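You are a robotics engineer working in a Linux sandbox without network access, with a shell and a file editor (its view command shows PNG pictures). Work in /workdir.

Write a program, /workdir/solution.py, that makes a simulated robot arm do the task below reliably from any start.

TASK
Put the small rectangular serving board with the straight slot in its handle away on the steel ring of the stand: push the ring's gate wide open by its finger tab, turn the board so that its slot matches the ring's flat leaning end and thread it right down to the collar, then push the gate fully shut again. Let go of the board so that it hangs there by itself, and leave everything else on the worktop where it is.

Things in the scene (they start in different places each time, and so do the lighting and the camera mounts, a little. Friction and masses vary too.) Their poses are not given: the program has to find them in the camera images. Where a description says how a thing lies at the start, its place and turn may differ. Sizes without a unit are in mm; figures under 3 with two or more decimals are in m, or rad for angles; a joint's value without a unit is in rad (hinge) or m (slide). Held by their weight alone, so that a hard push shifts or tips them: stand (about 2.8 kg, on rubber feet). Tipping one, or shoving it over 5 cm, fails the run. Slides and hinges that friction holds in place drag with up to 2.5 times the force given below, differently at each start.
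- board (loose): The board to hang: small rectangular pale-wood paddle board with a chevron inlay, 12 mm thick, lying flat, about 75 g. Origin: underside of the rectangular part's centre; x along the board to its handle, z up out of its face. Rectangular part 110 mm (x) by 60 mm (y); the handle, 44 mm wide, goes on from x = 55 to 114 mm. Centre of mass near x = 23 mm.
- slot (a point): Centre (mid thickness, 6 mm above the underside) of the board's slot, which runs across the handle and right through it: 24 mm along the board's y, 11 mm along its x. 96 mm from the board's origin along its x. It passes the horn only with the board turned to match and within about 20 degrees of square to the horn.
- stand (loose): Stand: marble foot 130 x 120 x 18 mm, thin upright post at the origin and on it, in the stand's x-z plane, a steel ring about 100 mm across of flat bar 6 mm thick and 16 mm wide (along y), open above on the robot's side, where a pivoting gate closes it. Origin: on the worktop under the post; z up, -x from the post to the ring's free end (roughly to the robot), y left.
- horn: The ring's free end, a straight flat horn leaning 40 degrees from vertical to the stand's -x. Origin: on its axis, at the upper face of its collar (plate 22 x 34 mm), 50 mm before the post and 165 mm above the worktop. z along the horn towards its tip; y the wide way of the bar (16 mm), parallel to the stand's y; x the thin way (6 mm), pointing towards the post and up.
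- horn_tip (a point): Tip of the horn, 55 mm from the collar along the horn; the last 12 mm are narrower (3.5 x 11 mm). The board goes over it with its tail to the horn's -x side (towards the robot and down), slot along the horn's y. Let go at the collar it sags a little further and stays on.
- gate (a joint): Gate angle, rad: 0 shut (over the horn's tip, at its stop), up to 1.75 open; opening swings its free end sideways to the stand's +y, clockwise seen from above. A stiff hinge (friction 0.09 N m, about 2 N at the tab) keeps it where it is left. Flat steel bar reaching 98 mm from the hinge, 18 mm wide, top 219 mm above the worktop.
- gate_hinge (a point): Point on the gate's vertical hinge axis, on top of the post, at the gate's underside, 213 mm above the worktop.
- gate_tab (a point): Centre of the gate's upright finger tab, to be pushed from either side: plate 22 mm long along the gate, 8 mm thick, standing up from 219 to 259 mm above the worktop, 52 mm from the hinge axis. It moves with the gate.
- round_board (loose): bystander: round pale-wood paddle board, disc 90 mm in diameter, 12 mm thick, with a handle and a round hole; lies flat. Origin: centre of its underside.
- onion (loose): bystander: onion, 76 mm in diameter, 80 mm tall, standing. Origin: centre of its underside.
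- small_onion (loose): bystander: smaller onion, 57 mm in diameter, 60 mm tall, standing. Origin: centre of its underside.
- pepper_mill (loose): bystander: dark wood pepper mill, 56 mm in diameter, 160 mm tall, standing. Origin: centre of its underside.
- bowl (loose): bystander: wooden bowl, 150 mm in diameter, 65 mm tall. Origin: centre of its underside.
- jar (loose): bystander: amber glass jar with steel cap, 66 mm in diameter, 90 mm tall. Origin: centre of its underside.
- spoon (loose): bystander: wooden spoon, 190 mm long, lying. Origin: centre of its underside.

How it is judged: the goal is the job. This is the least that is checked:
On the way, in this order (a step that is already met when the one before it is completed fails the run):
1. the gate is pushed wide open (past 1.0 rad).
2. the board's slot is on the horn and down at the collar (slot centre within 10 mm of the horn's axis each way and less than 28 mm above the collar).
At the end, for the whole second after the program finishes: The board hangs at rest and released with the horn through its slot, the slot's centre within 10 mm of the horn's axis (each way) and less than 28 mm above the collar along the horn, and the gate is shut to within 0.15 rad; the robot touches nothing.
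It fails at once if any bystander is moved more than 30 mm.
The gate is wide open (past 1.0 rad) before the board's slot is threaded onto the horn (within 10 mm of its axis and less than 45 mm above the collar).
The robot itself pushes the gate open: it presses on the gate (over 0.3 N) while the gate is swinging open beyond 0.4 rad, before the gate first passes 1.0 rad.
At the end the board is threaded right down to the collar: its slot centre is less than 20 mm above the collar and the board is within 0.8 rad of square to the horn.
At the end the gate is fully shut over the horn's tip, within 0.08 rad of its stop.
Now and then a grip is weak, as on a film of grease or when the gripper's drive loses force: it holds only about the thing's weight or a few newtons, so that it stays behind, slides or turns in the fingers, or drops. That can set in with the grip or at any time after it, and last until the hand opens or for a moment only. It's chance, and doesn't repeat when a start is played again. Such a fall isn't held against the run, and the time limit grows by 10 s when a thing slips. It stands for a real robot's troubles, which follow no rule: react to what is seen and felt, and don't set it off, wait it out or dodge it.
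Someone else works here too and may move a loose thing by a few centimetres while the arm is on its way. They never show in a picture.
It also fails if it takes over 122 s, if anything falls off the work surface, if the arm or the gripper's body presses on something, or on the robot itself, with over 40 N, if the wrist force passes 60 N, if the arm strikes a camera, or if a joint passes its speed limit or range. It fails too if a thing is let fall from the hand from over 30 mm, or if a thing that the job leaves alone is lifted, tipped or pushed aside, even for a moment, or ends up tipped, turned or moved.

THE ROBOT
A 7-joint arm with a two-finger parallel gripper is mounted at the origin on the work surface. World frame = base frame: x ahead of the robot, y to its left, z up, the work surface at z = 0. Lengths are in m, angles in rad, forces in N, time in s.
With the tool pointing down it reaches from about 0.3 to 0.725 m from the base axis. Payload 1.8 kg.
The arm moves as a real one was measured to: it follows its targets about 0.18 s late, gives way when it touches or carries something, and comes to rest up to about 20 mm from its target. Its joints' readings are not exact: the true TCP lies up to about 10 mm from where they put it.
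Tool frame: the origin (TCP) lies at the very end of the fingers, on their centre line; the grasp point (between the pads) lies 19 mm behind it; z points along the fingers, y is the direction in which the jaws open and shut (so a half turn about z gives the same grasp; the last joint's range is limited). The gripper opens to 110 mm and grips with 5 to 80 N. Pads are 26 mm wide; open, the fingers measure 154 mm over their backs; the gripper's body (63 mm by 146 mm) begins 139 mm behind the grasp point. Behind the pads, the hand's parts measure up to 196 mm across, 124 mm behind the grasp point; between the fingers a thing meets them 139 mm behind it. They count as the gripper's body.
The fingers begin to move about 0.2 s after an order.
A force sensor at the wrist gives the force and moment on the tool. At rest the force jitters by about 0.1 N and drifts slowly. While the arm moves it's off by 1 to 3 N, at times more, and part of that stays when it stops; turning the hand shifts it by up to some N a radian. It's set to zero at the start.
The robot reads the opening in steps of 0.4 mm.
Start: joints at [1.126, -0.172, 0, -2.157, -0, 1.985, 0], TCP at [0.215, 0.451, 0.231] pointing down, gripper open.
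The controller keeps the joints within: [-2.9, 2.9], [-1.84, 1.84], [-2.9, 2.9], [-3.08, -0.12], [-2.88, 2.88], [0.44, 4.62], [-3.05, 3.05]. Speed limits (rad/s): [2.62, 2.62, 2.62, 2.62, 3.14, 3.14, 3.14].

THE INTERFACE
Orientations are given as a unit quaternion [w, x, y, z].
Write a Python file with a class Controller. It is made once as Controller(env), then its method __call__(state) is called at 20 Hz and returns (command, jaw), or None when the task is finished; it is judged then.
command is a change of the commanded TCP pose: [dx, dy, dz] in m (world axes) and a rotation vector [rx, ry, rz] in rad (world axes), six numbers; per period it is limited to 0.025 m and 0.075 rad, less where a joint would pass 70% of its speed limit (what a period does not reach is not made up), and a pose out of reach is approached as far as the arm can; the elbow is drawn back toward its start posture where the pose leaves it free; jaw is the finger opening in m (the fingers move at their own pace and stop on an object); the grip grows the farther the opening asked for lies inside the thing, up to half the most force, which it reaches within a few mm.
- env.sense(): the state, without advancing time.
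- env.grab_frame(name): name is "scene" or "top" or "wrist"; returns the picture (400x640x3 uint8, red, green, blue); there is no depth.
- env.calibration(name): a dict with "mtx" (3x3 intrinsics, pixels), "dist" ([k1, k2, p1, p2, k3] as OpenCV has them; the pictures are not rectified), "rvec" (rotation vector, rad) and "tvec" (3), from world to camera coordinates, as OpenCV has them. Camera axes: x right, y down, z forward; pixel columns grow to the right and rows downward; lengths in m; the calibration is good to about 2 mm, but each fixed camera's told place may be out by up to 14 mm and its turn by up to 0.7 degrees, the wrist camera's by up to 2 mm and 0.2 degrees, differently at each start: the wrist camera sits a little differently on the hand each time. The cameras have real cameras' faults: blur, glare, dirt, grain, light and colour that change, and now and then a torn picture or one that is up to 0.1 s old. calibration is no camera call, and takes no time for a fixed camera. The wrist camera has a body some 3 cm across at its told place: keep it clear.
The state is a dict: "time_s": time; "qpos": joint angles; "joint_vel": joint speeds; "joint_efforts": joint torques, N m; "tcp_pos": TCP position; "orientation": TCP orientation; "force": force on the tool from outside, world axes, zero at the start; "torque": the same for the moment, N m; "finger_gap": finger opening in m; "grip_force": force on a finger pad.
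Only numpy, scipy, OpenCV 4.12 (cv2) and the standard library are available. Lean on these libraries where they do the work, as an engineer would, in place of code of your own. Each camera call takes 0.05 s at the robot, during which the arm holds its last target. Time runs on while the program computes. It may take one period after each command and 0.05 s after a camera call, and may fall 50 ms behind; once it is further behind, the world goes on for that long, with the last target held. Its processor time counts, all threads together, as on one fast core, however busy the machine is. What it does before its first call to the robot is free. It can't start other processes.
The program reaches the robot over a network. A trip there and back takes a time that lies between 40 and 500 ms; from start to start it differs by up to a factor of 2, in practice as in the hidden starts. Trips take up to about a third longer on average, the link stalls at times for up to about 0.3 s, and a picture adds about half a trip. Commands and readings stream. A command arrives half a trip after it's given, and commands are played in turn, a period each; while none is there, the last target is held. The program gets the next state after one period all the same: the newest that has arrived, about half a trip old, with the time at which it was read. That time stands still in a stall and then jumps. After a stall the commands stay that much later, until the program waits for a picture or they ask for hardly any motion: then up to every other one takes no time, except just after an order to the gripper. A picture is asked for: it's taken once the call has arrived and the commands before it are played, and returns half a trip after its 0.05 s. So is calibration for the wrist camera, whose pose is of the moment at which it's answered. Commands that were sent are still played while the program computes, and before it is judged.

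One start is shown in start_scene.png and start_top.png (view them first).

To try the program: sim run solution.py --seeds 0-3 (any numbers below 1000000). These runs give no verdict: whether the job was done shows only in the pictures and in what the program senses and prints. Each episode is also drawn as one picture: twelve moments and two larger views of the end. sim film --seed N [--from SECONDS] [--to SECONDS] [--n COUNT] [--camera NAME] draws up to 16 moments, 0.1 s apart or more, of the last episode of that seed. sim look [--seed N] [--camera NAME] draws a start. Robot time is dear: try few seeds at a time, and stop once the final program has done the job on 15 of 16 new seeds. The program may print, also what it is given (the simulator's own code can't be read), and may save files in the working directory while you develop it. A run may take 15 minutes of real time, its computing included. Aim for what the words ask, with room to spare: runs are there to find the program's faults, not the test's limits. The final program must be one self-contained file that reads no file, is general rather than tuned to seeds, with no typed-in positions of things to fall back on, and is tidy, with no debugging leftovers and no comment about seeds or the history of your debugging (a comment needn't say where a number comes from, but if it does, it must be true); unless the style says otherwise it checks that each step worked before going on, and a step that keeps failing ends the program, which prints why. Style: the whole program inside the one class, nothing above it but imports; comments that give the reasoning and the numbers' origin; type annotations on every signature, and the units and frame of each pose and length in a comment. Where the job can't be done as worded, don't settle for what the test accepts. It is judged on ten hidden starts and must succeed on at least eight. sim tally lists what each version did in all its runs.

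View /workdir/start_scene.png

View /workdir/start_top.png

```bash
cd /workdir; ls -la; sim --help; sim run --help; sim film --help; sim look --help; nproc; python3 -c "import sys,cv2,scipy,numpy;print(sys.version,cv2.__version__,scipy.__version__,numpy.__version__)"
```

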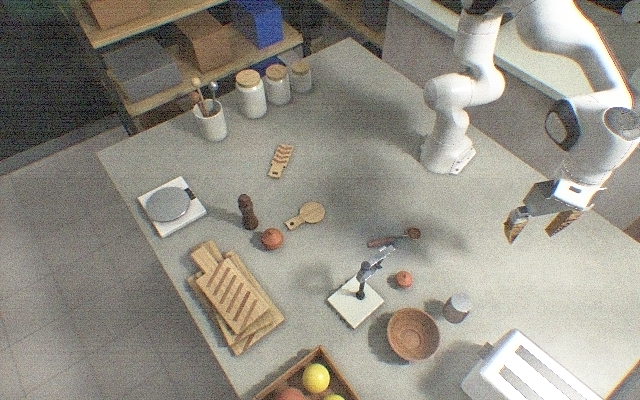

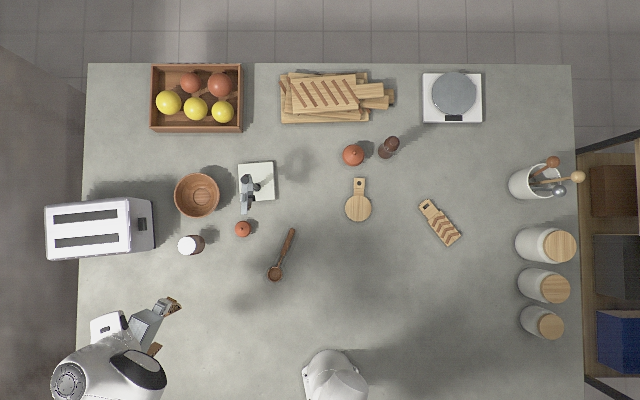

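```text
total 948
drwxr-xr-x  3 agent agent   4096 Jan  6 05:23 .
drwxr-xr-x 23 root  root    4096 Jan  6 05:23 ..
drwxr-xr-x  2 agent agent   4096 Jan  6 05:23 pics
-rw-r--r--  1 agent agent 570158 Jan  1  1970 start_scene.png
-rw-r--r--  1 agent agent 382235 Jan  1  1970 start_top.png
usage: sim [-h] {run,look,film,tally} ...

positional arguments:
  {run,look,film,tally}

options:
  -h, --help            show this help message and exit
usage: sim run [-h] [--seeds SEEDS] [--film] program

positional arguments:
  program

options:
  -h, --help     show this help message and exit
  --seeds SEEDS
  --film
usage: sim film [-h] [--seed SEED] [--from START] [--to STOP] [--n N]
                [--camera CAMERA]

options:
  -h, --help       show this help message and exit
  --seed SEED
  --from START
  --to STOP
  --n N
  --camera CAMERA
usage: sim look [-h] [--seed SEED] [--camera CAMERA]

options:
  -h, --help       show this help message and exit
  --seed SEED
  --camera CAMERA
4
3.13.15 (main, Aug  5 2026, 12:25:43) [GCC 15.3.0] 4.12.0 1.16.1 2.3.5
```

```bash
cd /workdir; for s in 1 2 3 4 5 6; do sim look --seed $s --camera top; done; sim look --seed 1 --camera wrist; sim look --seed 1; ls pics; python3 -c "import matplotlib" ; python3 -c "import mujoco"; pip list 2>/dev/null
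```

```text
picture: /workdir/pics/look_1.png
picture: /workdir/pics/look_2.png
picture: /workdir/pics/look_3.png
picture: /workdir/pics/look_4.png
picture: /workdir/pics/look_5.png
picture: /workdir/pics/look_6.png
picture: /workdir/pics/look_7.png
picture: /workdir/pics/look_8.png
look_1.png
look_2.png
look_3.png
look_4.png
look_5.png
look_6.png
look_7.png
look_8.png
Traceback (most recent call last):
  File "<string>", line 1, in <module>
    import matplotlib
ModuleNotFoundError: No module named 'matplotlib'
```

```bash
cd /workdir; python3 -c "
import cv2,numpy as np
ims=[cv2.imread(f'pics/look_{i}.png') for i in range(1,9)]
print([i.shape for i in ims])
cv2.imwrite('m.png',np.vstack([np.hstack(ims[i:i+2]) for i in range(0,8,2)]))"
```

View /workdir/m.png

```text
[(400, 640, 3), (400, 640, 3), (400, 640, 3), (400, 640, 3), (400, 640, 3), (400, 640, 3), (400, 640, 3), (400, 640, 3)]
```

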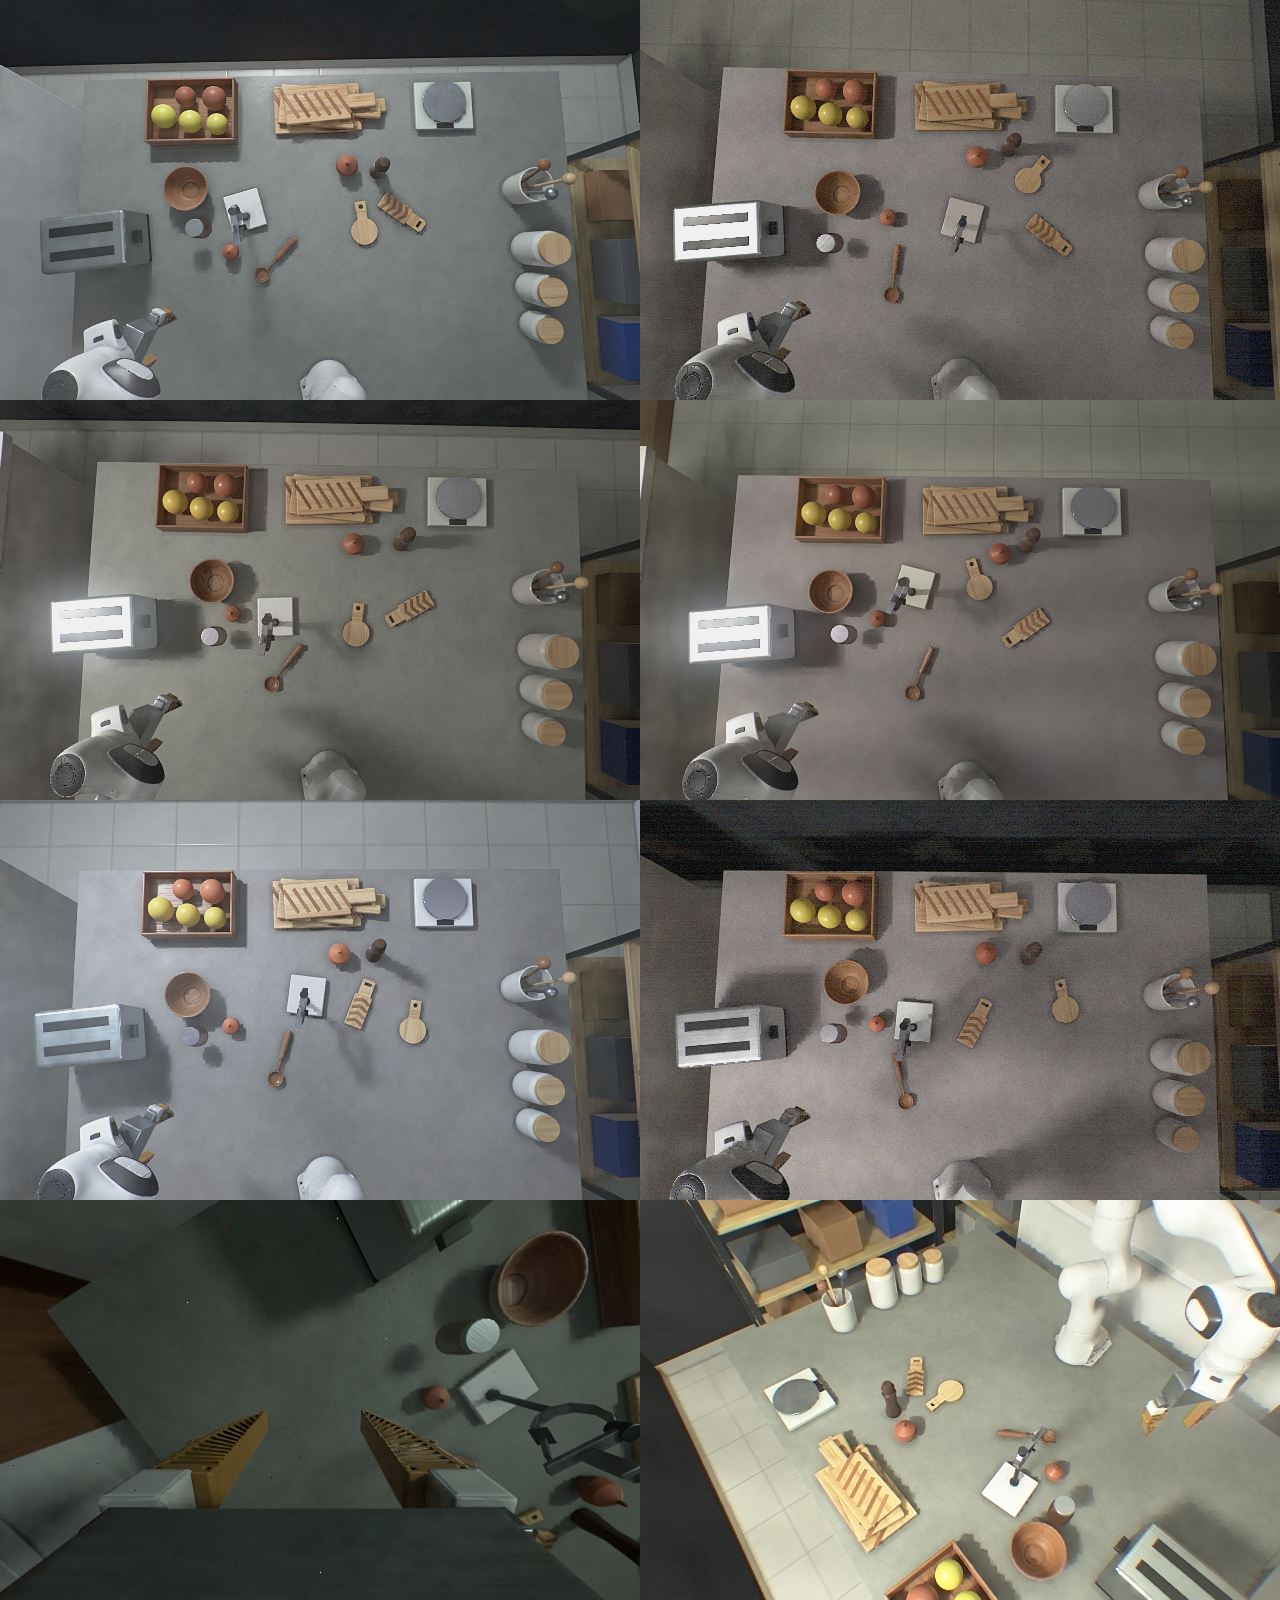

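```bash
cd /workdir; mkdir -p d; cat > p0.py <<'E'
import numpy as np, cv2, pickle, time
from scipy.spatial.transform import Rotation as R
class Controller:
    def __init__(s, env):
        s.env=env
        np.set_printoptions(precision=4,suppress=True,linewidth=200)
        st=env.sense(); print(st)
        out={}
        for n in ['top','scene','wrist']:
            c=env.calibration(n); print(n,c)
            Rm=R.from_rotvec(np.ravel(c['rvec'])).as_matrix(); p=-Rm.T@np.ravel(c['tvec']); print(p,Rm.T)
            if n=='wrist':
                Rt=R.from_quat(st['orientation'],scalar_first=True).as_matrix()
                print('in tool',Rt.T@(p-st['tcp_pos']),Rt.T@Rm.T); print(Rt)
            out[n]=(c,env.grab_frame(n)); print(env.sense()['time_s'])
        pickle.dump(out,open(f'/workdir/d/p0_{time.time():.0f}.pkl','wb'))
    def __call__(s,st):
        return None
E
sim run p0.py --seeds 1; ls d pics
```

```text
seed 1: ran (2.47 s)
  peaks (forces smoothed over 0.04 s; joint_speed as a share of its limit): {'wrist_N': 0.05, 'joint_speed': 0.0}
  printed:
    {'time_s': 0.0, 'qpos': array([ 1.126 , -0.1703,  0.    , -2.1586, -0.    ,  1.9852, -0.    ]), 'joint_vel': array([-0.0009,  0.0003,  0.0008,  0.0006,  0.0004,  0.0005,  0.0003]), 'joint_efforts': array([ -0.0399, -27.2182,  -0.1579,  25.57  ,   0.7903,   2.7516,   0.0639]), 'tcp_pos': array([0.2148, 0.4506, 0.2295]), 'orientation': array([ 0.0008,  0.8457,  0.5337, -0.0013]), 'force': array([0., 0., 0.]), 'torque': array([ 0.0027, -0.0062,  0.0018]), 'grip_force': 0.0, 'finger_gap': 0.110595}
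    top {'mtx': array([[385.0167,   0.    , 322.5444],
           [  0.    , 385.1333, 201.2722],
           [  0.    ,   0.    ,   1.    ]]), 'dist': array([ 0.0059, -0.0444, -0.0001, -0.0001,  0.03  ]), 'rvec': array([ 2.1406, -2.1844,  0.109 ]), 'tvec': array([0.0384, 0.5788, 1.2527])}
    [0.4412 0.0189 1.308 ] [[-0.0198 -0.994   0.1077]
     [-0.9998  0.0206  0.006 ]
     [-0.0082 -0.1075 -0.9942]]
    0.2417
    scene {'mtx': array([[399.5,   0. , 321.1],
           [  0. , 399.5, 208.5],
           [  0. ,   0. ,   1. ]]), 'dist': array([0.0338, 0.    , 0.    , 0.    , 0.    ]), 'rvec': array([ 0.9124,  2.6885, -0.8045]), 'tvec': array([ 0.4326, -0.2324,  1.5206])}
    [0.9772 0.5497 1.1385] [[-0.7924  0.5066 -0.3398]
     [ 0.61    0.6632 -0.4337]
     [ 0.0056 -0.5509 -0.8345]]
    0.5667
    wrist {'mtx': array([[197.1867,   0.    , 317.8467],
           [  0.    , 196.74  , 198.3733],
           [  0.    ,   0.    ,   1.    ]]), 'dist': array([0., 0., 0., 0., 0.]), 'rvec': array([-2.8293,  0.6402,  0.0772]), 'tvec': array([-0.0044,  0.4535,  0.5777])}
    [0.2532 0.5222 0.4501] [[ 0.9027 -0.4177 -0.1036]
     [-0.4304 -0.8754 -0.22  ]
     [ 0.0012  0.2431 -0.97  ]]
    in tool [ 0.0805  0.0039 -0.2208] [[-0.0001 -0.9707 -0.2401]
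     [ 1.     -0.0004  0.0012]
     [-0.0012 -0.2401  0.9707]]
    [[ 0.4303  0.9027 -0.0013]
     [ 0.9027 -0.4303 -0.0028]
     [-0.0031  0.     -1.    ]]
    1.075
1 run
d:
p0_1799213082.pkl

pics:
look_1.png
look_2.png
look_3.png
look_4.png
look_5.png
look_6.png
look_7.png
look_8.png
```

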